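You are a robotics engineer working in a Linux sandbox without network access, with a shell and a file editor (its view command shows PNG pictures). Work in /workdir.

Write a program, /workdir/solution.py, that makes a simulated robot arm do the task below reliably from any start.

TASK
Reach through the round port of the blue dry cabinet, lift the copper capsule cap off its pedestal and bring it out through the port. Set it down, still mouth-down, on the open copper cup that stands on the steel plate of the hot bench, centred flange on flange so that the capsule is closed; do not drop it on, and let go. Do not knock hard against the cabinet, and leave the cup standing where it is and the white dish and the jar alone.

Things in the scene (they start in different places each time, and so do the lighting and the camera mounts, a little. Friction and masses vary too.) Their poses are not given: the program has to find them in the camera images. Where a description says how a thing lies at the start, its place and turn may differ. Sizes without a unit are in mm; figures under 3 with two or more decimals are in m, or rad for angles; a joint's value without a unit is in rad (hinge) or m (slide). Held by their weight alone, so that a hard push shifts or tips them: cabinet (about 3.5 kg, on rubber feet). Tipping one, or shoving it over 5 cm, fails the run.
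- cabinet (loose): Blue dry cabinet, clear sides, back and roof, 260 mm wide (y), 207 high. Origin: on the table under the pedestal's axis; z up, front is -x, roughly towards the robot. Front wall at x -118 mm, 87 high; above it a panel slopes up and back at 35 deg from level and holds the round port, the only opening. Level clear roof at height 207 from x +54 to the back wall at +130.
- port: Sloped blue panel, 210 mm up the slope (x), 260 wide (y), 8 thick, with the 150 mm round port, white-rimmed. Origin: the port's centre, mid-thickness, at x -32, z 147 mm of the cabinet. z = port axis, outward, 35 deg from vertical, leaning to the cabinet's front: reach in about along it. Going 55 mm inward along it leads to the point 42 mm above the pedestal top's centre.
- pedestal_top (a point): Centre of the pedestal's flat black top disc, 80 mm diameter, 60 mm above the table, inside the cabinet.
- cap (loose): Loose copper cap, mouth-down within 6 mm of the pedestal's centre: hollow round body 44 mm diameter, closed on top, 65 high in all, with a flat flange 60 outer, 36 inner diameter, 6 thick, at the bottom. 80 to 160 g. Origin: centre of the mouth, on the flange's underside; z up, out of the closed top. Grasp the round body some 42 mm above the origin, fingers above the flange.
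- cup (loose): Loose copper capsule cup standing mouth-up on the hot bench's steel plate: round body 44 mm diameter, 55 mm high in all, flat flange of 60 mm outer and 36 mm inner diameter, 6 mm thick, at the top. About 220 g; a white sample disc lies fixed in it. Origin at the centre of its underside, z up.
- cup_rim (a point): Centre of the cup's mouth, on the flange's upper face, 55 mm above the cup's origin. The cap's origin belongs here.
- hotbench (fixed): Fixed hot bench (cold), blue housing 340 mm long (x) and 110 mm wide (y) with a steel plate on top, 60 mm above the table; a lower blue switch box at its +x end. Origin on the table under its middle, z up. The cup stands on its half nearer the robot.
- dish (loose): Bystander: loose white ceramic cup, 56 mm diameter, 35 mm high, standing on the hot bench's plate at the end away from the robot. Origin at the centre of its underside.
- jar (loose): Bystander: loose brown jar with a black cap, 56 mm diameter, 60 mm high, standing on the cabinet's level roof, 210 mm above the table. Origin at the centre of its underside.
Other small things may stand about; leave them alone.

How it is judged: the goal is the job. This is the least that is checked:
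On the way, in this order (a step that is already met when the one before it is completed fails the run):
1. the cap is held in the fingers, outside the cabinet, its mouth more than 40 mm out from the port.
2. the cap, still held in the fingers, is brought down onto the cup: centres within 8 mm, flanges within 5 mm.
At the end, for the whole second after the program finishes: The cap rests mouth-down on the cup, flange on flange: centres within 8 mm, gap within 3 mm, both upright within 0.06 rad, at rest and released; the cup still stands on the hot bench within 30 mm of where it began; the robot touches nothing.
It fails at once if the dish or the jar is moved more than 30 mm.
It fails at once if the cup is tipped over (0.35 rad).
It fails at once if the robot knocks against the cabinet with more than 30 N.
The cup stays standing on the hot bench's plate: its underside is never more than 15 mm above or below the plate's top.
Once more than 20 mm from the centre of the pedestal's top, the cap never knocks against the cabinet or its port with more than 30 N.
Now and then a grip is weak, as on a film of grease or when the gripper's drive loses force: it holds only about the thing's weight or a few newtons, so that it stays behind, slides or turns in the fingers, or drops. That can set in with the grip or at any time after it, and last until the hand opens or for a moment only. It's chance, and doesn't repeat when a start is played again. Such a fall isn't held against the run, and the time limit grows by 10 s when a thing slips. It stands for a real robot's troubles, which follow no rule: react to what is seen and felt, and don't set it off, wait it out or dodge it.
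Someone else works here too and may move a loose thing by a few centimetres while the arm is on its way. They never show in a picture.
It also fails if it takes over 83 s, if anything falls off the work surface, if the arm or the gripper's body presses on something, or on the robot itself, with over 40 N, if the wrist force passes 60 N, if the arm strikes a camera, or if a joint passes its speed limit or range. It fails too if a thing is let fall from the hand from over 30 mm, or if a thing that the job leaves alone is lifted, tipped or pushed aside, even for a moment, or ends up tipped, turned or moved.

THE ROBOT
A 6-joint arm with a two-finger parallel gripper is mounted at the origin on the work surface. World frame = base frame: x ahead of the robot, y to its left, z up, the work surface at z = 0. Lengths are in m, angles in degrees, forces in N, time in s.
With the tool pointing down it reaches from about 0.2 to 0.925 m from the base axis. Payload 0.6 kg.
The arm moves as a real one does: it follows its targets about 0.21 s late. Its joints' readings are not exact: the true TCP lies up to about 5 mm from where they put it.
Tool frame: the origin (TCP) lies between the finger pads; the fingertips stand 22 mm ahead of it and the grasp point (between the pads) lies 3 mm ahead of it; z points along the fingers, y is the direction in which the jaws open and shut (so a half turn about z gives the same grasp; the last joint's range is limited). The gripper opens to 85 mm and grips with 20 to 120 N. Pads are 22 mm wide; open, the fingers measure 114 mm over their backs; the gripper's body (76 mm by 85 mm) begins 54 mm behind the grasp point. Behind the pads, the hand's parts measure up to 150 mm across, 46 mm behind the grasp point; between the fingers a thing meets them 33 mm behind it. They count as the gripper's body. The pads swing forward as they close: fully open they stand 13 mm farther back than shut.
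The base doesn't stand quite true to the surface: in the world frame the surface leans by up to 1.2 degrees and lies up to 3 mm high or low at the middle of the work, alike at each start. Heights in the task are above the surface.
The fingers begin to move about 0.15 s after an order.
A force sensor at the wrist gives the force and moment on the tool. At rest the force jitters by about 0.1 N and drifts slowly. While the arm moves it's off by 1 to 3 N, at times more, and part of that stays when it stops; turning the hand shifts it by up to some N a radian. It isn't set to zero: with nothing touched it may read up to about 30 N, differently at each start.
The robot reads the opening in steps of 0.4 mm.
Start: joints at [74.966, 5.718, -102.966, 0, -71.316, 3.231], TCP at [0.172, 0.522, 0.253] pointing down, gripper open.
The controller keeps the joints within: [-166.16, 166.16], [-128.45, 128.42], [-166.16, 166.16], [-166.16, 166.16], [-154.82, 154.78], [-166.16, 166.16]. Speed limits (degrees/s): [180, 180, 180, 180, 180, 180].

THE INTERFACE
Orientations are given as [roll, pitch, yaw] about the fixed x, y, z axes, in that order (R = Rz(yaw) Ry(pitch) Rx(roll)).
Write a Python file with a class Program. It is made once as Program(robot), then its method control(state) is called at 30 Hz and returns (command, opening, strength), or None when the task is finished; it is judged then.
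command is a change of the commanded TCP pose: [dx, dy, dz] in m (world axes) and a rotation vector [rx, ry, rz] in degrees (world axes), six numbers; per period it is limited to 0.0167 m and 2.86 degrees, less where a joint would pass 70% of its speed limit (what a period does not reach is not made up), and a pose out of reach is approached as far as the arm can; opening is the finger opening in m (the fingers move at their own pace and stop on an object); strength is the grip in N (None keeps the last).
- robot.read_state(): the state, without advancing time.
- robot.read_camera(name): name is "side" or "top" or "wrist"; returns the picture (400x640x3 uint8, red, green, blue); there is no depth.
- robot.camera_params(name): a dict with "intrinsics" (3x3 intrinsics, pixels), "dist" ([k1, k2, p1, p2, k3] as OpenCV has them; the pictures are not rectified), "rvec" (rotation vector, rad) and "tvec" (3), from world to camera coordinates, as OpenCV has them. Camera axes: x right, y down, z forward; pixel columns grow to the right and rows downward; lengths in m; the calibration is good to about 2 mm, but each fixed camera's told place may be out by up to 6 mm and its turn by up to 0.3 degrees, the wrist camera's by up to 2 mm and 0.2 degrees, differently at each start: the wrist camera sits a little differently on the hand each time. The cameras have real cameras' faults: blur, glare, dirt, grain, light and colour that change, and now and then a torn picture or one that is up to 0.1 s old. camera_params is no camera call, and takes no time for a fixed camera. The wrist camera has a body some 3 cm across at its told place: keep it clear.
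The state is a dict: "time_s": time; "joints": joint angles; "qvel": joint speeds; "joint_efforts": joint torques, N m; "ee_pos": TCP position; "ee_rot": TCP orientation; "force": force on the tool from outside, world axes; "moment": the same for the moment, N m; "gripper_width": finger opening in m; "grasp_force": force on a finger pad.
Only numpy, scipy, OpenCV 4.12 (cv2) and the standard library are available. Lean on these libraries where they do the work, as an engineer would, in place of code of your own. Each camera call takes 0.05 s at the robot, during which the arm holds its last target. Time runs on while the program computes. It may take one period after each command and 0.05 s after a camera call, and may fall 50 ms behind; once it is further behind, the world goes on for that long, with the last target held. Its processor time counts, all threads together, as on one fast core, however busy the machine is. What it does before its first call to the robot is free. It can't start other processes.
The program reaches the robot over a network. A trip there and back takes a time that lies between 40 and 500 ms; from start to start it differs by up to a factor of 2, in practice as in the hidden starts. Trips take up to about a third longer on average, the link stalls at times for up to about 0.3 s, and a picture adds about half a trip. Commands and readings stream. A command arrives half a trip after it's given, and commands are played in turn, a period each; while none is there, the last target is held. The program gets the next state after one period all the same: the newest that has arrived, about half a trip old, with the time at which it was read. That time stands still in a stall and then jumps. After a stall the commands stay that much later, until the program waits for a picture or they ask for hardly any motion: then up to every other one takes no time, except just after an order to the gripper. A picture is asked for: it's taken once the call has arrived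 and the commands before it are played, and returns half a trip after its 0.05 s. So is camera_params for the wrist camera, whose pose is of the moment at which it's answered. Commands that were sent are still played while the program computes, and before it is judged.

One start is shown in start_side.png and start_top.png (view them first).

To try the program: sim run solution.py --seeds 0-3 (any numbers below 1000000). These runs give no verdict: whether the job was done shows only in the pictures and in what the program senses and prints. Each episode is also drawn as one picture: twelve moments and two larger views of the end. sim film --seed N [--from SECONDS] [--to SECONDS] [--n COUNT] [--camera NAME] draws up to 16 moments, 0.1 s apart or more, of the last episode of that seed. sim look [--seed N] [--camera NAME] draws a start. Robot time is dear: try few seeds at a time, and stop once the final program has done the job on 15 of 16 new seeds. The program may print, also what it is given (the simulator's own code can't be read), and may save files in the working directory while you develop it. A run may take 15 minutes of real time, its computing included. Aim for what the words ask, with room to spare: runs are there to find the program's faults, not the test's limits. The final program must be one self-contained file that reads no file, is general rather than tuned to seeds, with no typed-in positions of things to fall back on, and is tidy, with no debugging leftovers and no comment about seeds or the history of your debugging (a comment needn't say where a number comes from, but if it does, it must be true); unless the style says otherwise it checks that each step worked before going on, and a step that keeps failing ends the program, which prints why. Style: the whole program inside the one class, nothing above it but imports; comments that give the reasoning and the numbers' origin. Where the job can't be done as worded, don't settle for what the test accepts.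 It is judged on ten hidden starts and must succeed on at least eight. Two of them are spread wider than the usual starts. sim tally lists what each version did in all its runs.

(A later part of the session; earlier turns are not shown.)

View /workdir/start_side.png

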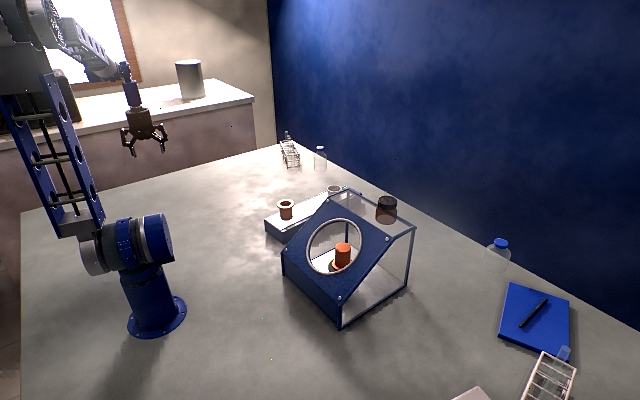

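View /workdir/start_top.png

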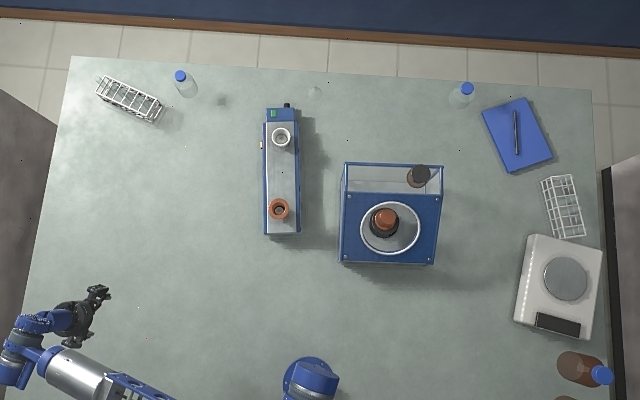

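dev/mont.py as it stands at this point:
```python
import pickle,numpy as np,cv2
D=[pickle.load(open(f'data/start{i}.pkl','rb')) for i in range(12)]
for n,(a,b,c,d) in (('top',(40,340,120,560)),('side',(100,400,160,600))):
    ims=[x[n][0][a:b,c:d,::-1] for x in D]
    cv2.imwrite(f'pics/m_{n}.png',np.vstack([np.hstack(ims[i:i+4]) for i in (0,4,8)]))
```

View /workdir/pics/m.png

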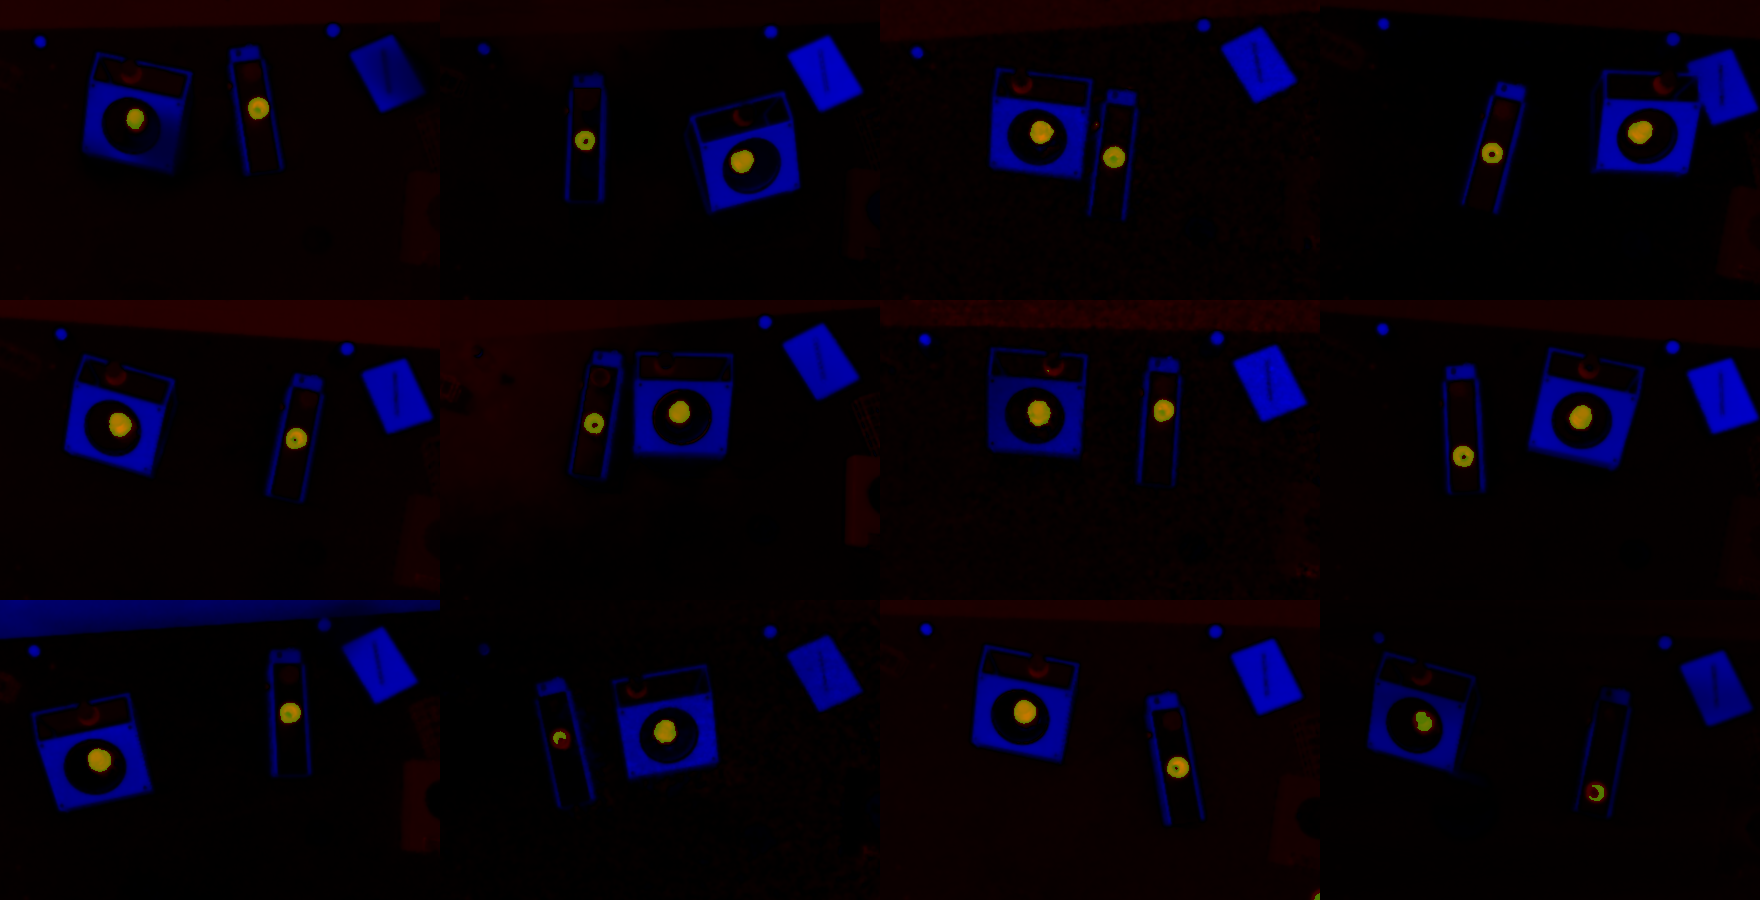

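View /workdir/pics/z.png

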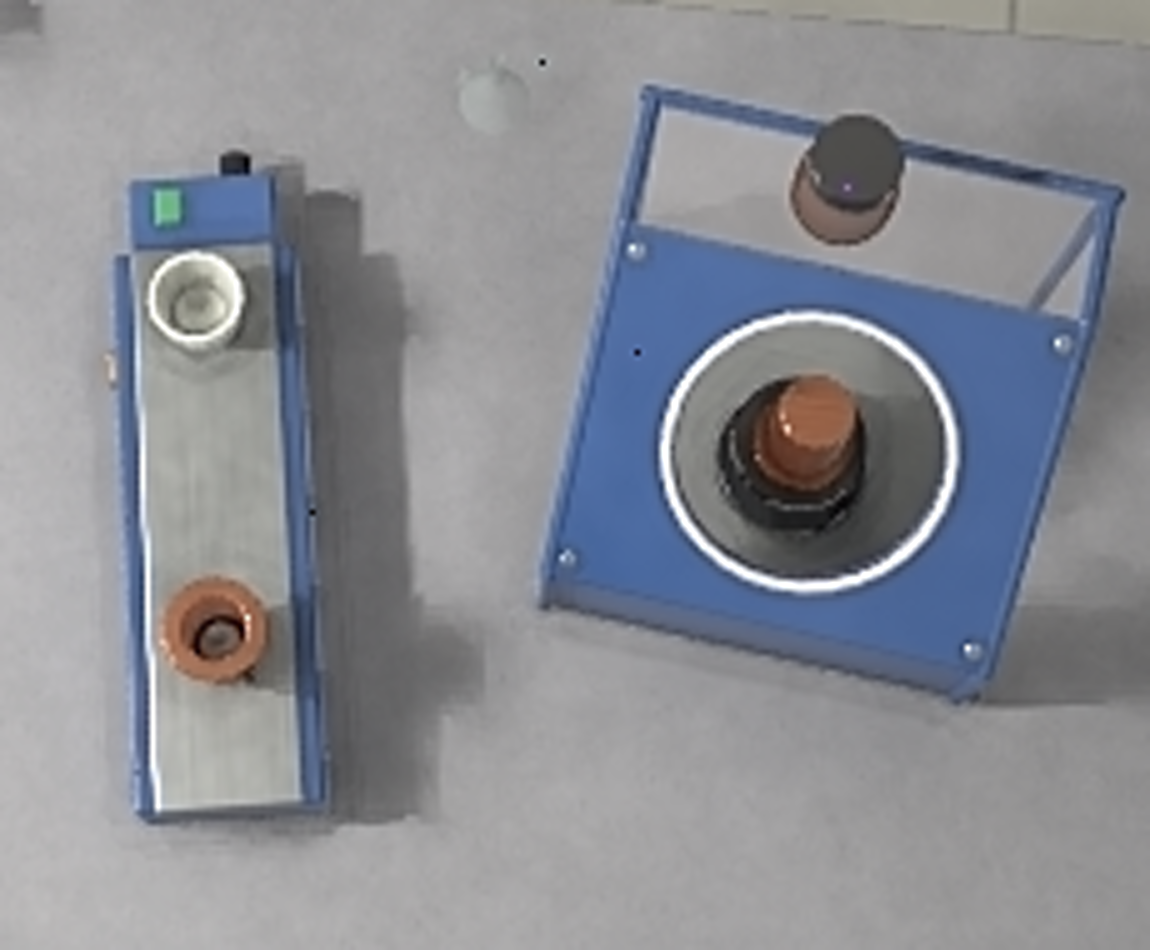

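```bash
cd /workdir; cat > dev/base.py <<'E'
import numpy as np, cv2, pickle
from scipy.spatial.transform import Rotation as Rot
class Base:
    TILT=np.radians(35)
    def view(s,img,p):
        R=Rot.from_rotvec(np.ravel(p['rvec'])).as_matrix(); t=np.ravel(p['tvec'])
        im=cv2.GaussianBlur(cv2.medianBlur(img,3).astype(np.float32),(0,0),0.8)
        m=np.median(im[100:300:4,150:500:4].reshape(-1,3),0); im*=m.mean()/m
        r,g,b=cv2.split(im)
        return dict(img=img,R=R,t=t,c=-R.T@t,K=np.array(p['intrinsics']),d=np.array(p['dist'],float),w=(r-b)/(r+b+20))
    def project(s,v,P):
        q=P@v['R'].T+v['t']; x=q[...,:2]/q[...,2:]
        return x*np.diag(v['K'])[:2]+v['K'][:2,2]
    def back(s,v,uv,z):
        n=cv2.undistortPoints(np.array(uv,float).reshape(-1,1,2),v['K'],v['d']).ravel()
        d=v['R'].T@np.r_[n,1]; return v['c']+d*(z-v['c'][2])/d[2]
    def samp(s,im,uv):
        uv=uv.astype(np.float32); return cv2.remap(im,uv[...,0],uv[...,1],cv2.INTER_LINEAR)
    def coarse(s,v):
        n,l,st,ce=cv2.connectedComponentsWithStats((v['w']>0.06).astype(np.uint8))
        B=[(s.back(v,ce[i],0.1),v['w'][l==i].mean(),st[i,4]) for i in range(1,n) if 60<st[i,4]<1200]
        B=[b for b in B if 0.25<np.hypot(*b[0][:2])<1 and b[0][0]>0.1]
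        a=np.linspace(0,2*np.pi,24,endpoint=False); u=np.linspace(-1,1,10); o=np.ones(10)
        def shape(m): return np.vstack([np.c_[np.cos(a),np.sin(a)]*(0.082+m)]+[np.c_[k*o*(0.105-m),u*.11] for k in(-1,1)]+[np.c_[u*.09,k*o*(.132-m)] for k in (-1,1)])
        Q=np.vstack([shape(.007),shape(-.007)]); sg=np.repeat([-1,1],len(Q)//2)
        c,sn=np.cos(s.TILT),np.sin(s.TILT)
        P=np.array([-.032,0,.147])+0.004*np.array([-sn,0,c])+Q@np.array([[c,0,sn],[0,1,0]])
        res=[]
        for b,_,_ in B:
            best=np.r_[b[:2],0]
            for sp,ya,ny in((.016,50,21),(.004,4,9)):
                g=np.linspace(-sp,sp,7)
                G=best+np.stack(np.meshgrid(g,g,np.radians(np.linspace(-ya,ya,ny))),-1).reshape(-1,3)
                W=P@Rot.from_euler('z',G[:,2]).as_matrix().transpose(0,2,1); W[...,:2]+=G[:,None,:2]
                sc=(np.minimum(s.samp(v['w'],s.project(v,W)),0)*sg).mean(1)*2
                best=G[sc.argmax()]
            res.append((sc.max(),best))
        k=int(np.argmax([r[0] for r in res])); cab=res[k][1]
        cups=[b for b in B if np.hypot(*(b[0][:2]-cab[:2]))>0.12]
        cup=max(cups,key=lambda b:b[1]*min(b[2],400))
        return cab,cup[0],[(np.round(b[0][:2],3),round(float(b[1]),2),int(b[2]),round(float(r[0]),2)) for b,r in zip(B,res)]
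E
cat > dev/t1.py <<'E'
from base import *
b=Base()
for i in range(12):
    d=pickle.load(open(f'data/start{i}.pkl','rb'))
    cab,cup,x=b.coarse(b.view(*d['top']))
    print(i,cab[:2].round(3),np.degrees(cab[2]).round(1),np.degrees(np.arctan2(cab[1],cab[0])).round(1),cup.round(3),x)
E
python3 dev/t1.py
```

```text
0 [0.627 0.164] -14.0 14.7 [ 0.65  -0.181  0.1  ] [(array([0.97 , 0.034]), 0.06, 1098, 0.0), (array([ 0.96, -0.09]), 0.06, 89, 0.01), (array([0.752, 0.178]), 0.08, 165, 0.03), (array([ 0.65 , -0.181]), 0.23, 491, 0.02), (array([0.627, 0.168]), 0.19, 412, 0.18), (array([ 0.109, -0.708]), 0.14, 1106, 0.01)]
1 [ 0.496 -0.29 ] 13.0 -30.4 [0.564 0.16  0.1  ] [(array([ 0.609, -0.284]), 0.08, 89, 0.05), (array([0.564, 0.16 ]), 0.18, 412, 0.02), (array([ 0.486, -0.284]), 0.24, 505, 0.24), (array([ 0.105, -0.698]), 0.17, 1070, 0.03)]
2 [0.604 0.099] -12.0 9.3 [ 0.509 -0.104  0.1  ] [(array([0.737, 0.144]), 0.1, 161, 0.02), (array([0.598, 0.098]), 0.26, 492, 0.23), (array([ 0.514, -0.8  ]), 0.09, 73, 0.0), (array([ 0.509, -0.104]), 0.21, 498, 0.04), (array([ 0.353, -0.811]), 0.07, 75, 0.0), (array([ 0.267, -0.807]), 0.09, 71, 0.02), (array([ 0.168, -0.806]), 0.08, 92, 0.03), (array([ 0.114, -0.71 ]), 0.2, 1083, 0.02)]
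3 [ 0.605 -0.337] 2.0 -29.1 [0.499 0.087 0.1  ] [(array([ 0.734, -0.385]), 0.1, 169, 0.03), (array([ 0.594, -0.331]), 0.25, 555, 0.26), (array([0.499, 0.087]), 0.21, 476, 0.02), (array([ 0.414, -0.809]), 0.06, 66, 0.0), (array([ 0.108, -0.718]), 0.15, 1048, 0.01)]
4 [0.599 0.242] -12.0 22.0 [ 0.586 -0.271  0.1  ] [(array([0.728, 0.264]), 0.09, 162, 0.03), (array([0.59 , 0.236]), 0.24, 580, 0.25), (array([ 0.586, -0.271]), 0.23, 463, 0.02), (array([ 0.104, -0.714]), 0.15, 849, 0.0)]
5 [ 0.628 -0.134] -6.0 -12.0 [0.613 0.118 0.1  ] [(array([0.869, 0.48 ]), 0.06, 183, 0.0), (array([ 0.623, -0.13 ]), 0.22, 480, 0.22), (array([0.613, 0.118]), 0.18, 433, 0.02), (array([ 0.337, -0.586]), 0.06, 367, 0.0), (array([ 0.105, -0.708]), 0.1, 949, 0.02)]
6 [0.655 0.107] -3.0 9.3 [ 0.658 -0.254  0.1  ] [(array([0.927, 0.261]), 0.07, 333, 0.01), (array([ 0.928, -0.265]), 0.07, 85, 0.02), (array([0.773, 0.065]), 0.1, 162, 0.02), (array([ 0.658, -0.254]), 0.23, 489, 0.02), (array([0.643, 0.103]), 0.24, 569, 0.17), (array([ 0.539, -0.815]), 0.08, 173, 0.0), (array([ 0.429, -0.817]), 0.07, 122, 0.0), (array([ 0.36, -0.81]), 0.08, 130, 0.0), (array([ 0.253, -0.82 ]), 0.08, 357, 0.02), (array([ 0.108, -0.717]), 0.19, 1155, 0.01), (array([ 0.136, -0.819]), 0.08, 64, 0.02)]
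7 [ 0.653 -0.16 ] -8.0 -13.8 [0.499 0.166 0.1  ] [(array([ 0.779, -0.164]), 0.09, 146, 0.04), (array([ 0.642, -0.157]), 0.24, 552, 0.23), (array([0.499, 0.166]), 0.21, 468, 0.02), (array([ 0.108, -0.712]), 0.16, 1112, 0.01)]
8 [0.532 0.273] 8.0 27.2 [ 0.62  -0.285  0.1  ] [(array([ 0.62 , -0.285]), 0.23, 437, 0.02), (array([ 0.462, -0.803]), 0.07, 511, 0.0), (array([0.646, 0.285]), 0.08, 148, 0.04), (array([0.524, 0.265]), 0.24, 555, 0.24), (array([ 0.446, -0.874]), 0.06, 130, 0.0), (array([ 0.39 , -0.899]), 0.06, 67, 0.0), (array([ 0.323, -0.88 ]), 0.06, 106, 0.0), (array([ 0.239, -0.807]), 0.07, 356, 0.02), (array([ 0.268, -0.862]), 0.06, 148, 0.0), (array([ 0.194, -0.854]), 0.06, 277, 0.02), (array([ 0.106, -0.713]), 0.18, 1081, 0.02), (array([ 0.106, -0.844]), 0.06, 89, 0.02)]
9 [ 0.602 -0.083] 8.0 -7.9 [ 0.113 -0.708  0.1  ] [(array([ 0.712, -0.   ]), 0.08, 88, 0.01), (array([ 0.593, -0.08 ]), 0.22, 494, 0.23), (array([0.585, 0.222]), 0.13, 332, 0.02), (array([ 0.113, -0.708]), 0.16, 1074, 0.02)]
10 [0.624 0.144] -10.0 13.0 [ 0.468 -0.296  0.1  ] [(array([0.739, 0.109]), 0.09, 142, 0.04), (array([0.618, 0.144]), 0.26, 526, 0.23), (array([ 0.468, -0.296]), 0.23, 477, 0.02), (array([ 0.413, -0.798]), 0.07, 73, 0.0), (array([ 0.106, -0.707]), 0.17, 1049, 0.01)]
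11 [0.605 0.296] -14.0 26.1 [ 0.416 -0.213  0.1  ] [(array([0.725, 0.302]), 0.07, 88, 0.03), (array([0.598, 0.291]), 0.15, 418, 0.17), (array([ 0.416, -0.213]), 0.13, 383, 0.01), (array([ 0.102, -0.712]), 0.1, 970, 0.01)]
```

```bash
cd /workdir; cat dev/base.py > dev/probe1.py; cat >> dev/probe1.py <<'E'
class Program(Base):
    def __init__(s,r):
        s.r=r; s.g=s.run(); s.log=[]; s.shots=[]; s.op=0.085
    def control(s,st):
        s.st=st; 
        c=next(s.g,None)
        s.log.append((st,s.p.copy(),s.R.as_matrix()))
        if c is None:
            pickle.dump((s.log,s.shots,s.cab,s.cup),open('/workdir/data/p1_%d.pkl'%s.id,'wb')); print(s.id); return None
        return c,s.op,60
    def shot(s,tag,n='wrist'):
        im=s.r.read_camera(n); p=s.r.camera_params(n); s.shots.append((tag,im,p,s.r.read_state())); 
        print(tag,s.st['time_s'],s.st['joints'].round(1),((s.st['ee_pos']-s.p)*1000).round(1),s.st['force'].round(1),s.st['gripper_width'],s.st['grasp_force'])
        return im,p
    def wait(s,t):
        for _ in range(int(t*30)): yield np.zeros(6)
    def move(s,p,R,v=0.25,w=0.7):
        d=p-s.p; rv=(R*s.R.inv()).as_rotvec(degrees=True)
        n=int(30*max(0.5,1.5*np.linalg.norm(d)/v,1.5*np.linalg.norm(rv)/40))
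        u=np.linspace(0,1,n+1); u=u*u*(3-2*u)
        for k in np.diff(u):
            s.p=s.p+d*k; s.R=Rot.from_rotvec(rv*k,degrees=True)*s.R
            yield np.r_[d*k,rv*k]
        yield from s.wait(w)
    def tool(s,yaw,tilt=35): return Rot.from_euler('xyz',[180,-tilt,np.degrees(yaw)],degrees=True)
    def run(s):
        s.p=s.st['ee_pos'].copy(); s.R=Rot.from_euler('xyz',s.st['ee_rot'],degrees=True)
        im,p=s.shot('top','top'); s.id=int(im.sum())%100000
        cab,cup,_=s.coarse(s.view(im,p)); s.cab,s.cup=cab,cup
        yield from s.move(s.p+[0,0,.1],s.R,w=0)
        R=s.tool(cab[2]); z=R.apply([0,0,1]); g=np.r_[cab[:2],0.105]
        yield from s.move(np.r_[(g-.2*z)[:2],.35],R,w=0)
        yield from s.move(g-.2*z,R); s.shot('far')
        s.op=0.06
        yield from s.move(g-.11*z,R); s.shot('near')
        yield from s.move(g-.05*z,R,v=.08); s.shot('mid')
        yield from s.move(g,R,v=.05); s.shot('in')
        s.op=0; yield from s.wait(1.2); s.shot('grip')
        yield from s.move(g+[0,0,.012],R,v=.05); s.shot('lift')
        yield from s.move(s.p-.18*z,R,v=.15); s.shot('out'); s.shot('outs','side')
        yield from s.move(np.r_[s.p[:2],.3],R,w=0)
        R=s.tool(0)
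        yield from s.move(np.r_[cup[0]-.08,cup[1],.3],R,w=0)
        yield from s.move(np.r_[cup[0]-.08,cup[1],.2],R); s.shot('cup'); s.shot('cups','side'); s.shot('cupt','top')
        yield from s.move(np.r_[cup[0],cup[1],.18],R); s.shot('over')
E
sim run dev/probe1.py --seeds 3-4;  sim run dev/probe1.py --seeds 11
```

```text
seed 3: ran (31.79 s, 0.07 s of it while the program computed)
  peaks (forces smoothed over 0.04 s; joint_speed as a share of its limit): {'wrist_N': 2.24, 'joint_speed': 0.35}
  printed:
    top 0.0 [  75.     5.7 -103.     0.   -71.3    3.2] [0. 0. 0.] [4.9 0.1 0.7] 0.08557000000000001 0.0
    far 7.575 [ -43.6   -1.5 -111.8   33.1  -48.6  -63.2] [ 0.3 -0.2  1.8] [ 4.9 -0.5  0.1] 0.08517200000000001 0.0
    near 9.4333 [ -39.7    7.4 -111.2   36.6  -39.8  -65.8] [-0.6 -0.1  1.5] [ 4.4 -0.3  0.3] 0.060098000000000006 0.0
    mid 11.85 [ -37.4   14.1 -109.5   39.8  -34.6  -68.3] [-0.1 -0.1  0.7] [ 4.6 -0.4  0.1] 0.060098000000000006 0.0
    in 14.725 [ -35.7   19.8 -107.3   42.9  -31.   -70.8] [-0.  -0.   0.5] [ 4.3 -0.2  0.2] 0.060098000000000006 0.0
    grip 16.7833 [ -35.7   19.9 -107.3   42.9  -31.   -70.8] [ 0.3 -0.2  0.6] [ 4.6 -0.6  0.2] 0.042586000000000006 60.80915870144963
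    lift 18.65 [ -35.6   18.9 -107.2   41.5  -31.9  -69.2] [-0.   0.1  0.1] [ 5.4 -0.6 -1.3] 0.042586000000000006 60.7618338894099
    out 21.7583 [ -42.6   -0.2 -111.2   33.1  -47.5  -62.7] [ 0.2  0.1 -0.2] [ 5.  -0.3 -0.9] 0.042586000000000006 60.75947527773678
    outs 21.7583 [ -42.6   -0.2 -111.2   33.1  -47.5  -62.7] [ 0.2  0.1 -0.2] [ 5.  -0.3 -0.9] 0.042586000000000006 60.75947527773678
    cup 27.0833 [  24.4  -27.5 -144.3  -25.6  -33.3   42.2] [0.3 0.2 1.8] [ 5.  -0.4 -0.8] 0.042586000000000006 60.776740713045
    cups 27.0833 [  24.4  -27.5 -144.3  -25.6  -33.3   42.2] [0.3 0.2 1.8] [ 5.  -0.4 -0.8] 0.042586000000000006 60.776740713045
    cupt 27.0833 [  24.4  -27.5 -144.3  -25.6  -33.3   42.2] [0.3 0.2 1.8] [ 5.  -0.4 -0.8] 0.042586000000000006 60.776740713045
    over 29.7417 [  18.9  -12.9 -137.2  -26.8  -24.4   40.4] [-0.8  0.   0.6] [ 5.1 -0.  -0.8] 0.042586000000000006 60.77674121595919
    8625
seed 4: ran (29.51 s, 0.07 s of it while the program computed)
  peaks (forces smoothed over 0.04 s; joint_speed as a share of its limit): {'wrist_N': 3.31, 'joint_speed': 0.38}
  printed:
    top 0.0 [  75.     5.7 -103.     0.   -71.3    3.2] [0. 0. 0.] [-12.4  -1.1  -3.7] 0.08557000000000001 0.0
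    far 5.45 [  45.    -5.9 -121.1  -38.3  -51.    78.1] [ 0. -0.  3.] [-12.1  -0.2  -4.3] 0.08517200000000001 0.0
    near 7.275 [  39.5    3.  -121.9  -43.9  -40.4   82. ] [-0.6  0.   1. ] [-11.8  -0.4  -3.6] 0.060098000000000006 0.0
    mid 9.65 [  36.1    9.7 -121.1  -49.2  -34.4   86.1] [-0.   0.1  0.6] [-12.   -0.7  -3.4] 0.060098000000000006 0.0
    in 12.375 [  33.4   15.6 -119.8  -54.8  -30.    90.5] [-0.   0.1  0.5] [-11.9  -0.2  -3.7] 0.060098000000000006 0.0
    grip 14.1833 [  33.4   15.6 -119.7  -54.9  -30.    90.5] [0.5 0.4 0.8] [-12.2  -0.3  -3.8] 0.042188 62.07919986885827
    lift 15.95 [  33.5   14.5 -119.4  -52.8  -30.9   88.3] [-0.  -0.1  0.1] [-12.2  -0.5  -5. ] 0.042188 62.02716988453176
    out 19.05 [  43.7   -4.6 -120.8  -38.7  -49.4   77.8] [ 0.2 -0.2 -0.2] [-12.   -0.6  -5. ] 0.042188 62.02403285227774
    outs 19.05 [  43.7   -4.6 -120.8  -38.7  -49.4   77.8] [ 0.2 -0.2 -0.2] [-12.   -0.6  -5. ] 0.042188 62.02403285227774
    cup 25.0583 [ -35.1   -2.2 -120.8   33.8  -36.4  -58.2] [ 0.4 -0.1  1.8] [-12.3  -0.5  -4.9] 0.042188 61.9959499691322
    cups 25.0583 [ -35.1   -2.2 -120.8   33.8  -36.4  -58.2] [ 0.4 -0.1  1.8] [-12.3  -0.5  -4.9] 0.042188 61.9959499691322
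    cupt 25.0583 [ -35.1   -2.2 -120.8   33.8  -36.4  -58.2] [ 0.4 -0.1  1.8] [-12.3  -0.5  -4.9] 0.042188 61.9959499691322
    over 27.5667 [ -29.8    7.3 -113.6   32.6  -32.   -53.6] [-0.8 -0.1  0.7] [-12.3  -0.6  -4.8] 0.042188 61.99235511585357
    48936
seed 3 drawn, picture: /workdir/pics/film_14_3.png
seed 4 drawn, picture: /workdir/pics/film_14_4.png
2 run
seed 11: ran (31.92 s, 0.06 s of it while the program computed)
  peaks (forces smoothed over 0.04 s; joint_speed as a share of its limit): {'wrist_N': 2.93, 'joint_speed': 0.45}
  printed:
    top 0.0 [  75.     5.7 -103.     0.   -71.3    3.2] [0. 0. 0.] [-8.1  5.2 -6.3] 0.08557000000000001 0.0
    far 5.575 [  49.5    0.6 -114.8  -39.2  -54.5   84. ] [-0.  -0.1  3.7] [-8.5  5.1 -6.3] 0.08517200000000001 0.0
    near 7.6167 [  44.3    8.4 -115.9  -43.9  -44.7   87.3] [-0.7  0.1  1.3] [-8.6  5.1 -6.3] 0.060098000000000006 0.0
    mid 10.1167 [  40.9   14.4 -115.3  -48.3  -39.    90.4] [-0.1  0.2  0.7] [-9.   5.6 -5.8] 0.060098000000000006 0.0
    in 13.05 [  38.2   19.7 -114.1  -52.6  -34.8   93.6] [-0.   0.1  0.5] [-8.4  5.6 -6.4] 0.060098000000000006 0.0
    grip 14.9833 [  38.2   19.8 -114.1  -52.7  -34.8   93.6] [0.4 0.3 0.7] [-8.9  5.4 -6.1] 0.041392000000000005 64.74431611597538
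    lift 17.0667 [  38.3   18.8 -113.8  -51.1  -35.7   91.9] [ 0.1 -0.2  0. ] [-8.7  5.4 -7.8] 0.041392000000000005 64.74324020091444
    out 20.2833 [  48.3    1.7 -114.7  -39.6  -52.9   83.8] [ 0.5 -0.2 -0.6] [-8.7  5.7 -7.5] 0.041392000000000005 64.74347386043519
    outs 20.2833 [  48.3    1.7 -114.7  -39.6  -52.9   83.8] [ 0.5 -0.2 -0.6] [-8.7  5.7 -7.5] 0.041392000000000005 64.74347386043519
    cup 26.75 [ -45.5  -27.1 -139.5   34.2  -46.8  -64.8] [ 0.3 -0.   2.2] [-8.4  5.6 -7.4] 0.041392000000000005 64.7130460711196
    cups 26.75 [ -45.5  -27.1 -139.5   34.2  -46.8  -64.8] [ 0.3 -0.   2.2] [-8.4  5.6 -7.4] 0.041392000000000005 64.7130460711196
    cupt 26.75 [ -45.5  -27.1 -139.5   34.2  -46.8  -64.8] [ 0.3 -0.   2.2] [-8.4  5.6 -7.4] 0.041392000000000005 64.7130460711196
    over 29.7083 [ -35.8  -15.6 -134.7   34.5  -36.4  -59.5] [-1.2  0.   0.5] [-8.8  5.2 -7.5] 0.041392000000000005 64.72358282189816
    72234
seed 11 drawn, picture: /workdir/pics/film_15_11.png
1 run
```

```bash
cd /workdir; cat > dev/show1.py <<'E'
import pickle,numpy as np,cv2
for k in (8625,48936,72234):
    log,sh,_,_=pickle.load(open(f'data/p1_{k}.pkl','rb'))
    ims=[cv2.putText(im[...,::-1].copy(),t,(5,20),0,.7,(0,255,0),2) for t,im,p,st in sh if t in('far','near','mid','in','grip','out','cup','cups','over')]
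    cv2.imwrite(f'pics/p1_{k}.png',np.vstack([np.hstack(ims[i:i+3]) for i in (0,3,6)]))
E
python3 dev/show1.py
```

View /workdir/pics/p1_8625.png

View /workdir/pics/p1_72234.png

View /workdir/pics/film_14_4.png

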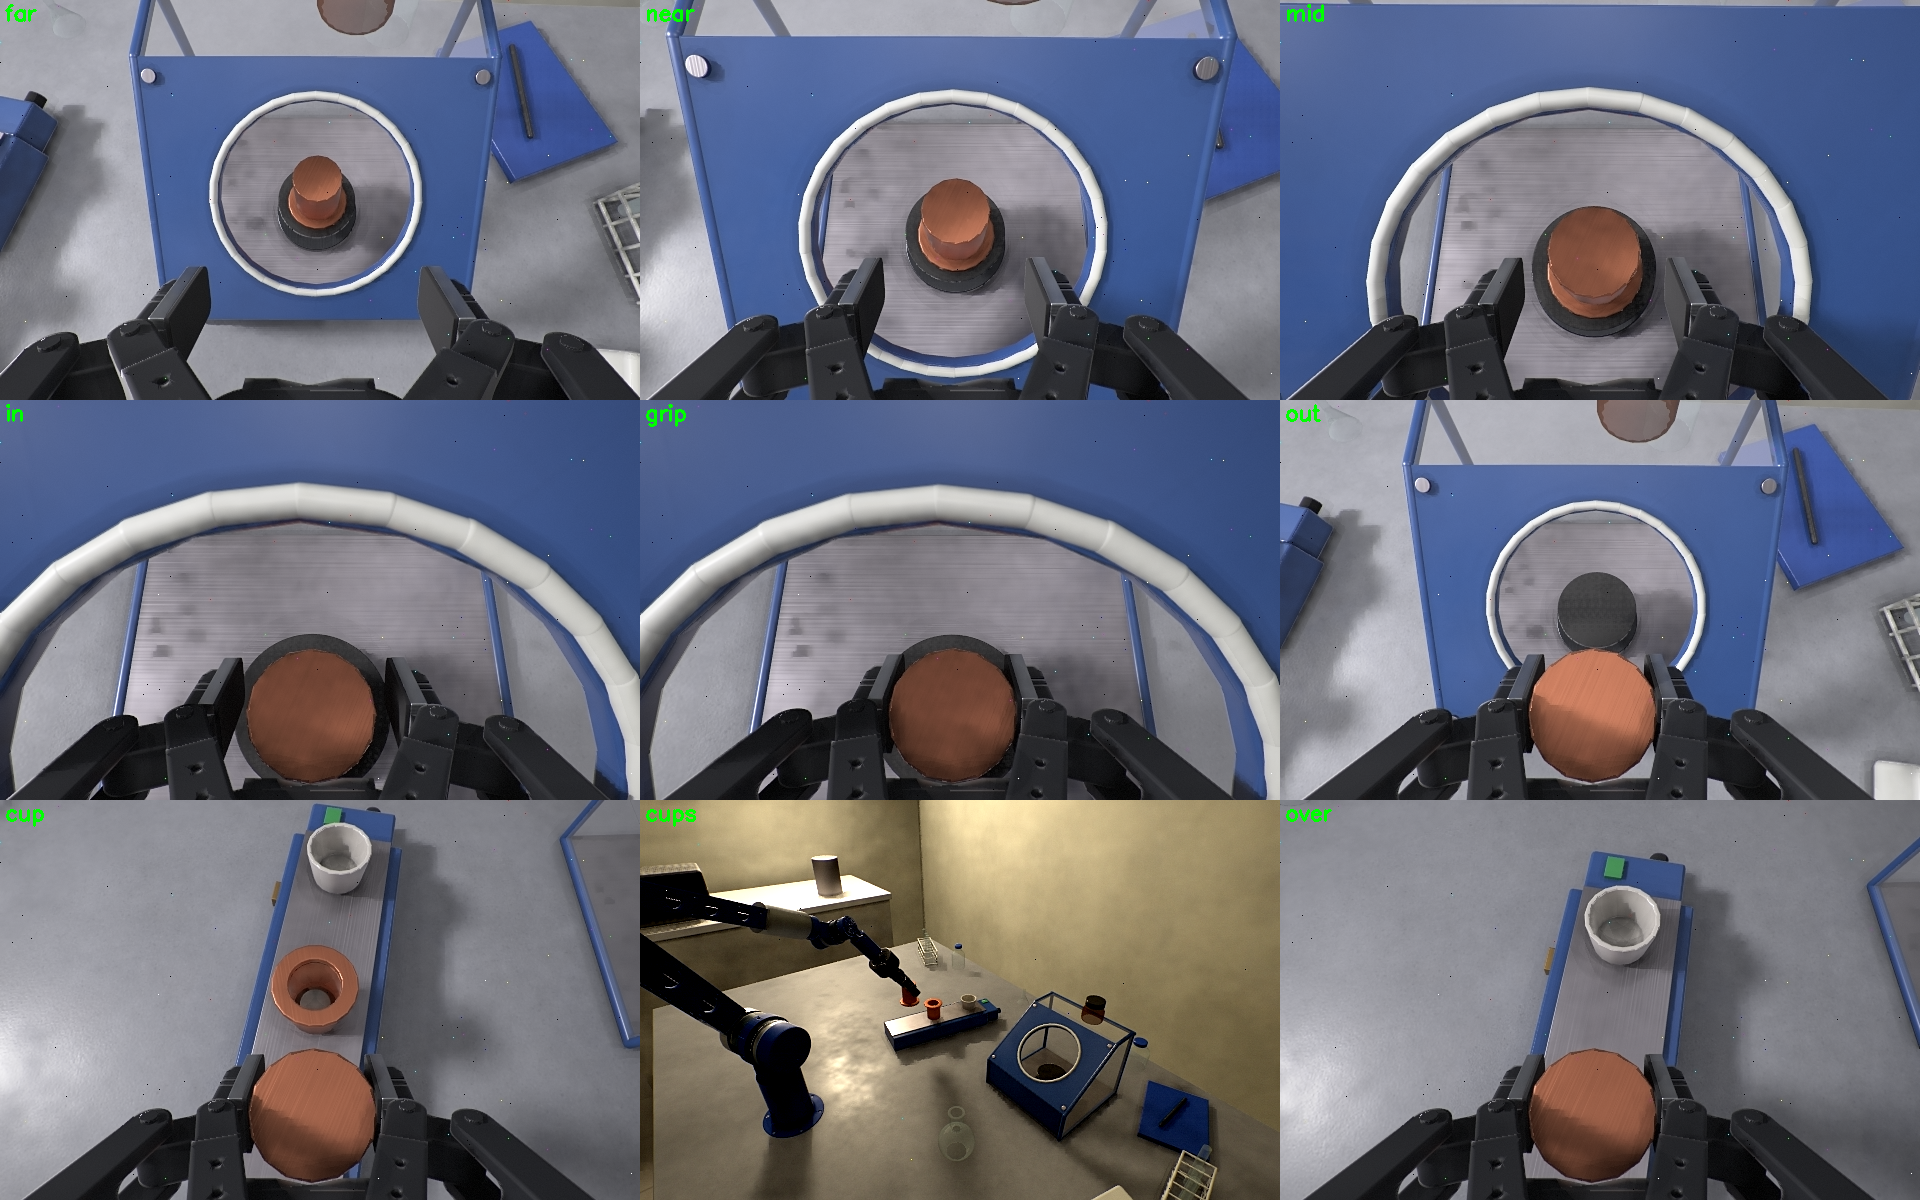

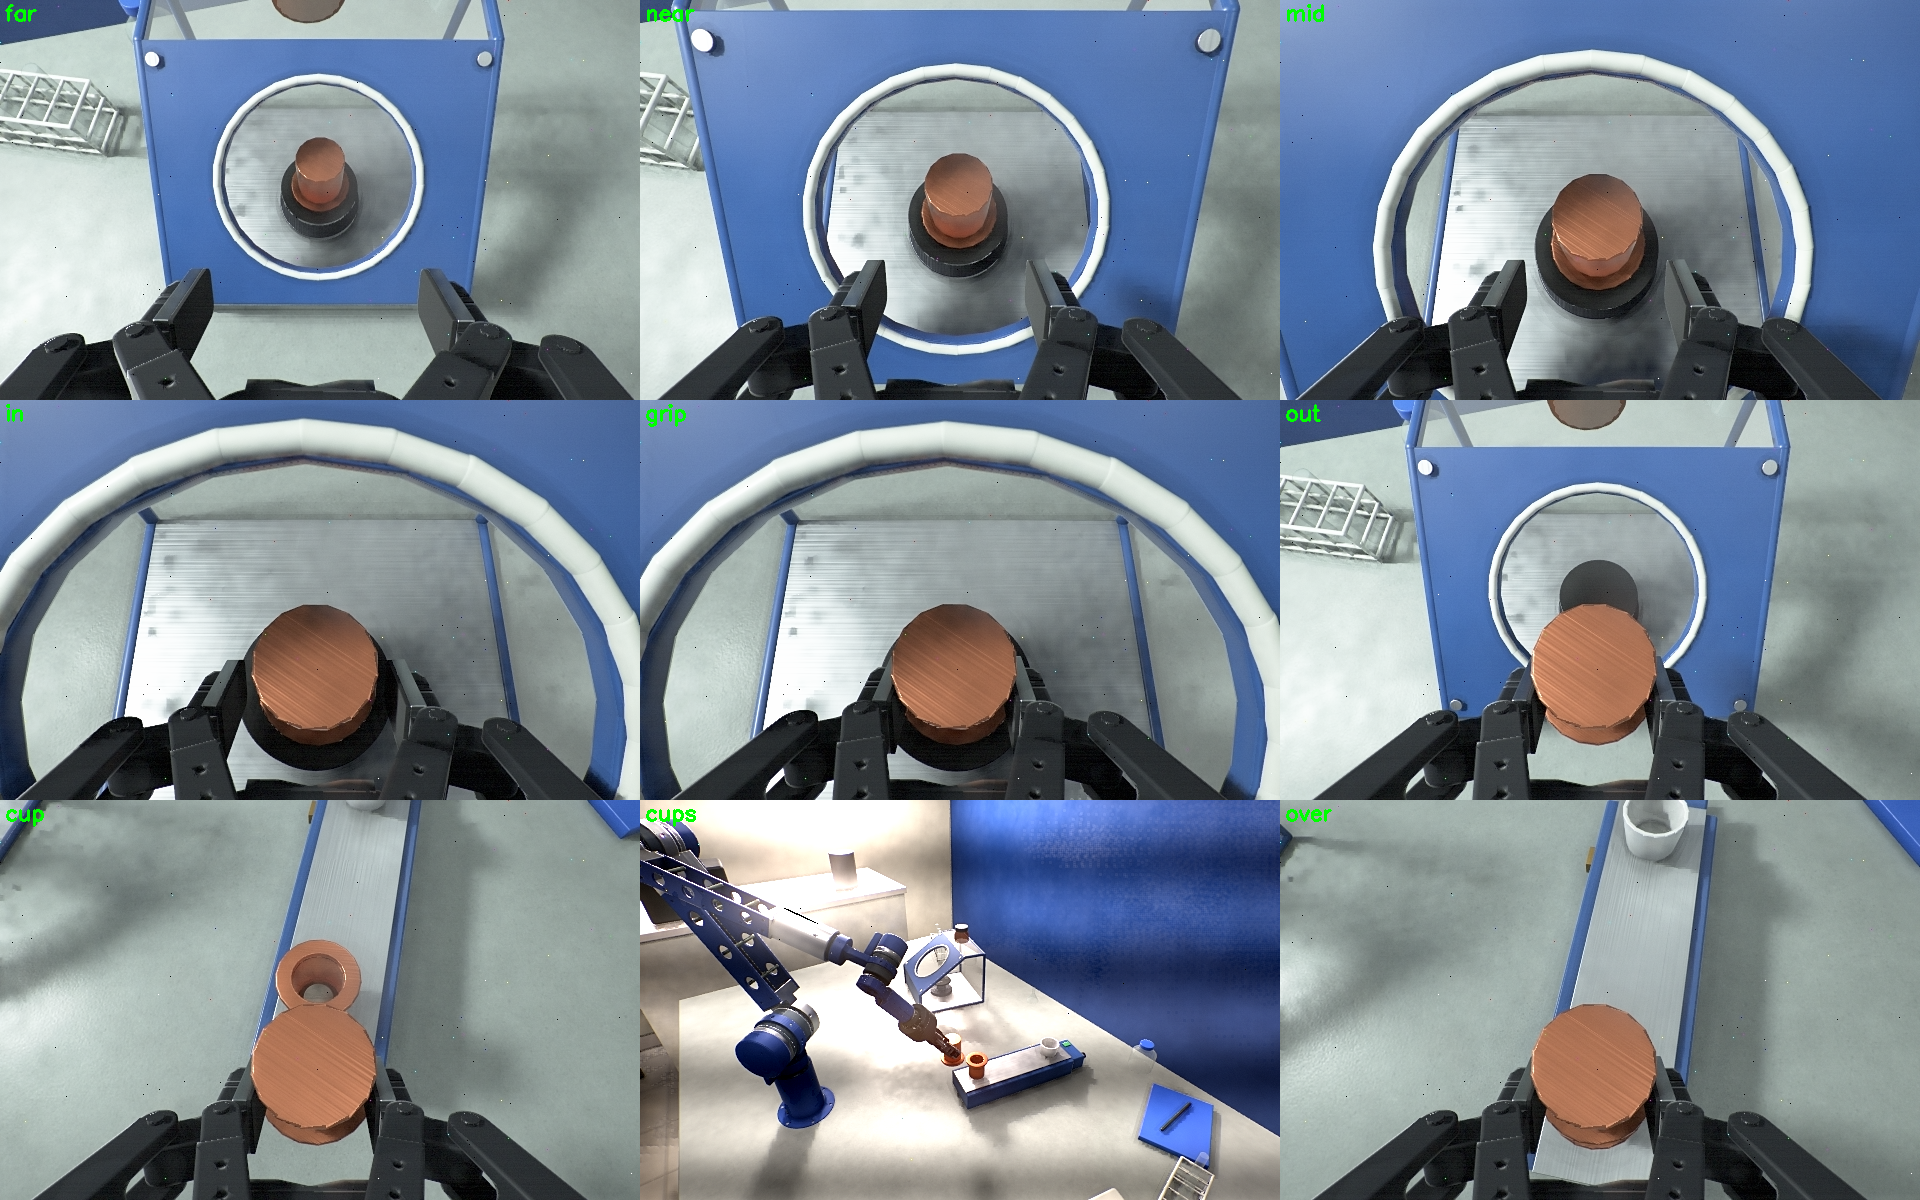

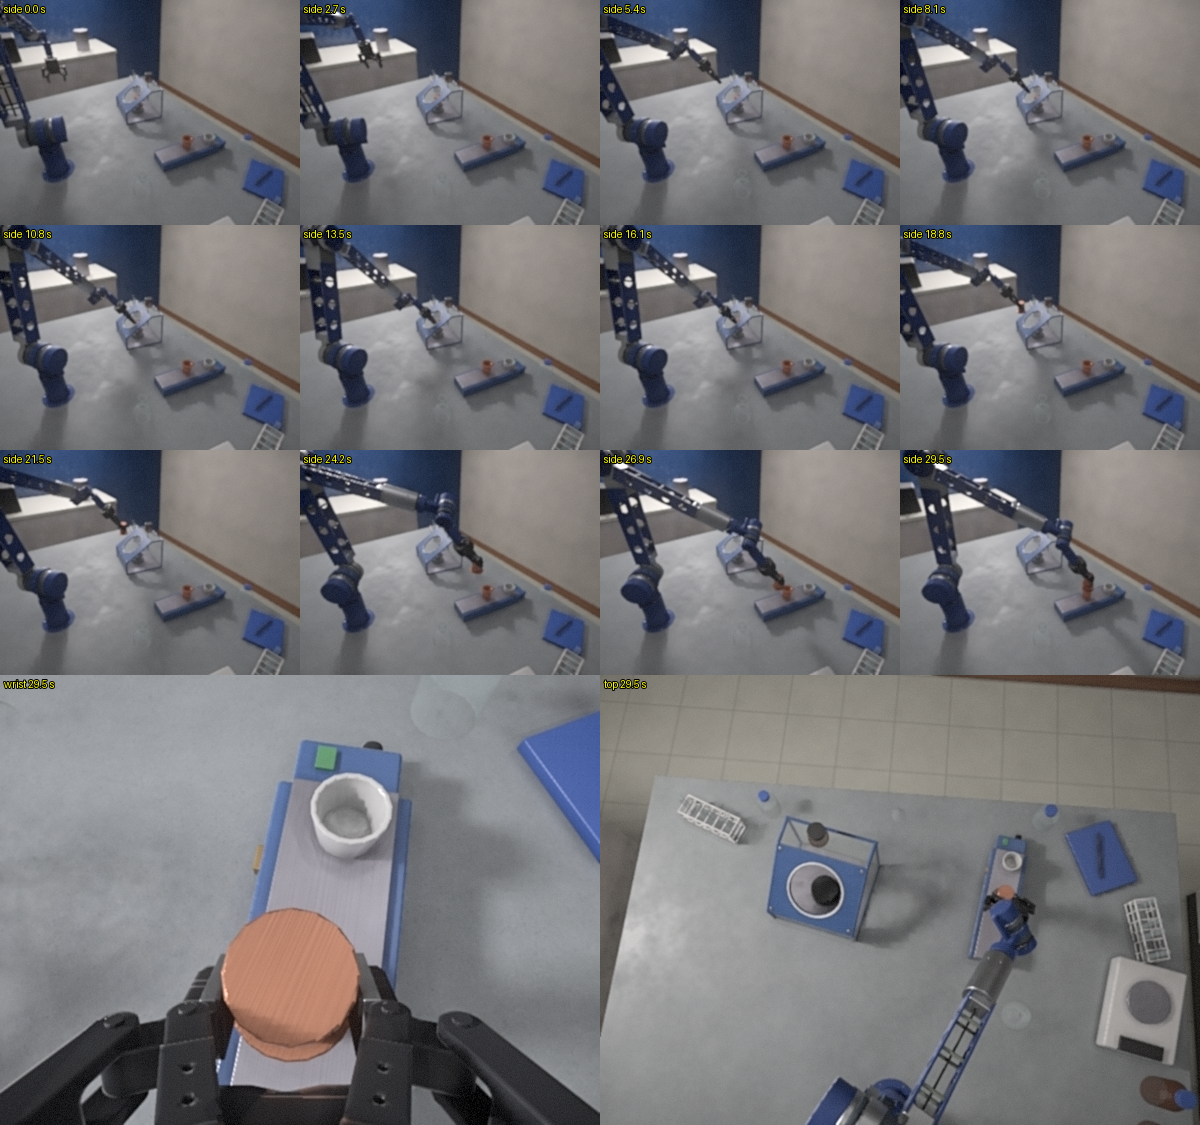

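```bash
cd /workdir; cat > dev/kin.py <<'E'
import pickle,numpy as np
from scipy.spatial.transform import Rotation as Rot
from scipy.optimize import least_squares
np.set_printoptions(precision=4,suppress=True,linewidth=150)
S=[]
for k in (8625,48936,72234):
    log,sh,_,_=pickle.load(open(f'data/p1_{k}.pkl','rb')); S+=[l[0] for l in log[::15]]
    for t,im,p,st in sh:
        if t in('far','in','cup','over'):
            R=Rot.from_rotvec(np.ravel(p['rvec'])).as_matrix(); c=-R.T@np.ravel(p['tvec']); Rt=Rot.from_euler('xyz',st['ee_rot'],degrees=True).as_matrix()
            print(t,Rt.T@(c-st['ee_pos']),Rot.from_matrix(Rt.T@R.T).as_rotvec())
    F=np.array([l[0]['force'] for l in log]); print('F range',F.min(0)-F[0],F.max(0)-F[0])
def fk(q,x):
    q=np.radians(q); z=np.array([0,0,1.])
    R=Rot.from_euler('z',q[0]); p=R.apply([x[4],x[5],x[0]])
    R=R*Rot.from_euler('y',q[1]); p=p+R.apply(z*x[1])
    R=R*Rot.from_euler('y',-q[2]); p=p+R.apply([x[6],0,x[2]])
    R=R*Rot.from_euler('z',q[3]); p=p+R.apply([0,x[7],0]); R=R*Rot.from_euler('y',-q[4]); p=p+R.apply(z*x[3])
    return p,R*Rot.from_euler('z',q[5]+np.pi)
r=least_squares(lambda x:np.concatenate([fk(s['joints'],x)[0]-s['ee_pos'] for s in S]),[.2,.4,.4,.25,0,0,0,0])
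print(r.x,np.abs(r.fun).max(), max((fk(s['joints'],r.x)[1].inv()*Rot.from_euler('xyz',s['ee_rot'],degrees=True)).magnitude() for s in S))
for l in log[330:400:2]: print(l[0]['time_s'],l[0]['gripper_width'],round(l[0]['grasp_force'],1),(l[0]['ee_pos']-l[1])*1000,l[0]['force'])
E
python3 dev/kin.py
```

```text
far [ 0.0761  0.0032 -0.1196] [-0.2364 -0.2351  1.5578]
in [ 0.0761  0.0032 -0.1196] [-0.2364 -0.2351  1.5578]
cup [ 0.0761  0.0032 -0.1196] [-0.2363 -0.2351  1.5578]
over [ 0.0761  0.0031 -0.1196] [-0.2363 -0.2351  1.5578]
F range [-1.7898 -2.0551 -2.9702] [2.0906 1.5286 1.6199]
far [ 0.0761  0.0031 -0.1196] [-0.2363 -0.2351  1.5578]
in [ 0.0761  0.0032 -0.1196] [-0.2364 -0.2351  1.5578]
cup [ 0.0761  0.0031 -0.1196] [-0.2364 -0.2352  1.5578]
over [ 0.0761  0.0032 -0.1196] [-0.2364 -0.2351  1.5578]
F range [-4.3355 -1.3873 -3.1961] [2.0726 2.6906 9.3174]
far [ 0.0761  0.0031 -0.1196] [-0.2363 -0.2351  1.5578]
in [ 0.0761  0.0031 -0.1196] [-0.2363 -0.2351  1.5578]
cup [ 0.0761  0.0031 -0.1196] [-0.2363 -0.2351  1.5578]
over [ 0.0761  0.0031 -0.1196] [-0.2364 -0.2351  1.5578]
F range [-3.8945 -1.8065 -3.0838] [ 2.1344  2.0882 10.2002]
[ 0.2488  0.457   0.5316  0.2799  0.      0.0109 -0.     -0.0418] 4.440892098500626e-16 2.1596836972262334e-10
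14.4583 0.041392000000000005 64.8 [0.4189 0.2865 0.6605] [-8.7154  5.3246 -6.5412]
14.5333 0.041392000000000005 64.7 [0.412  0.2933 0.6677] [-8.8114  5.2237 -6.1575]
14.6 0.041392000000000005 64.7 [0.4181 0.3033 0.6774] [-8.9073  5.2733 -6.218 ]
14.6667 0.041392000000000005 64.7 [0.4074 0.2804 0.6617] [-8.8501  5.2146 -6.1835]
14.725 0.041392000000000005 64.7 [0.4185 0.2855 0.6702] [-8.8693  5.2836 -6.1139]
14.7917 0.041392000000000005 64.7 [0.4197 0.2809 0.6741] [-8.7793  5.2421 -6.0282]
14.825 0.041392000000000005 64.7 [0.407  0.2787 0.6598] [-8.9823  5.2985 -6.2048]
14.8583 0.041392000000000005 64.7 [0.4206 0.2786 0.6733] [-8.8749  5.2981 -6.1061]
14.925 0.041392000000000005 64.7 [0.415  0.2757 0.6619] [-8.8853  5.3382 -6.0203]
15.925 0.041392000000000005 64.7 [0.4181 0.288  0.0877] [-8.7831  5.1871 -6.1011]
15.9833 0.041392000000000005 64.7 [ 0.4146  0.2757 -1.4454] [-8.8341  5.4688 -6.0486]
16.0417 0.041392000000000005 64.7 [ 0.4123  0.2955 -3.5582] [-8.869   5.3682 -6.1772]
16.0917 0.041392000000000005 64.7 [ 0.4142  0.2852 -5.9306] [-8.8438  5.2817 -6.1485]
16.1417 0.041392000000000005 64.7 [ 0.406   0.2895 -8.2283] [-8.7847  5.1874 -6.1162]
16.25 0.041392000000000005 64.7 [  0.4107   0.2878 -10.083 ] [-8.8052  5.3039 -6.2126]
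16.3167 0.041392000000000005 64.8 [  0.4052   0.2897 -11.1842] [-8.5902  5.4304 -5.8572]
16.3833 0.041392000000000005 64.8 [  0.2903   0.213  -11.3066] [-8.3061  5.6181 -6.4004]
16.45 0.041392000000000005 64.7 [ -0.1148  -0.2868 -11.0759] [-8.8852  5.7161 -7.8107]
16.5083 0.041392000000000005 64.7 [ -0.3324  -0.5713 -10.3908] [-8.9278  5.0447 -7.6245]
16.5083 0.041392000000000005 64.7 [ -0.3324  -0.5713 -10.3908] [-8.9278  5.0447 -7.6245]
16.575 0.041392000000000005 64.7 [-0.3106 -0.7244 -8.9481] [-8.7554  5.1974 -8.1365]
16.6917 0.041392000000000005 64.7 [ 0.0757 -0.7737 -5.1667] [-9.1066  5.1886 -7.1909]
16.75 0.041392000000000005 64.7 [ 0.2376 -0.6692 -3.3028] [-9.0226  5.3965 -7.711 ]
16.8167 0.041392000000000005 64.7 [ 0.3281 -0.4953 -1.6524] [-8.9265  5.4046 -7.8649]
16.8917 0.041392000000000005 64.7 [ 0.3049 -0.3353 -0.5912] [-8.5261  5.9525 -7.4398]
16.9583 0.041392000000000005 64.7 [ 0.2131 -0.2514 -0.1974] [-8.5843  5.576  -7.6982]
17.025 0.041392000000000005 64.7 [ 0.115  -0.1916 -0.0262] [-8.6341  5.4355 -7.6479]
17.8417 0.041392000000000005 64.7 [ 0.419  -0.0631 -0.296 ] [-8.5688  5.1339 -8.1514]
17.8833 0.041392000000000005 64.7 [ 1.6041 -0.3612 -1.989 ] [-8.5126  5.3012 -7.8399]
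17.95 0.041392000000000005 64.7 [ 3.4477 -0.8287 -4.7622] [-8.5177  5.1972 -8.0304]
18.0083 0.041392000000000005 64.7 [ 5.9656 -1.4361 -8.4211] [-8.5618  5.1418 -7.9479]
18.075 0.041392000000000005 64.7 [  9.0538  -2.2059 -12.9709] [-8.5869  5.2375 -8.0105]
18.1667 0.041392000000000005 64.7 [ 12.6544  -3.1241 -18.269 ] [-8.5601  5.0787 -7.9746]
18.2333 0.041392000000000005 64.7 [ 16.5613  -4.0735 -23.9686] [-8.5863  5.2016 -8.4591]
18.3 0.041392000000000005 64.7 [ 20.643   -4.937  -29.5273] [-8.7055  4.7766 -8.3201]
```

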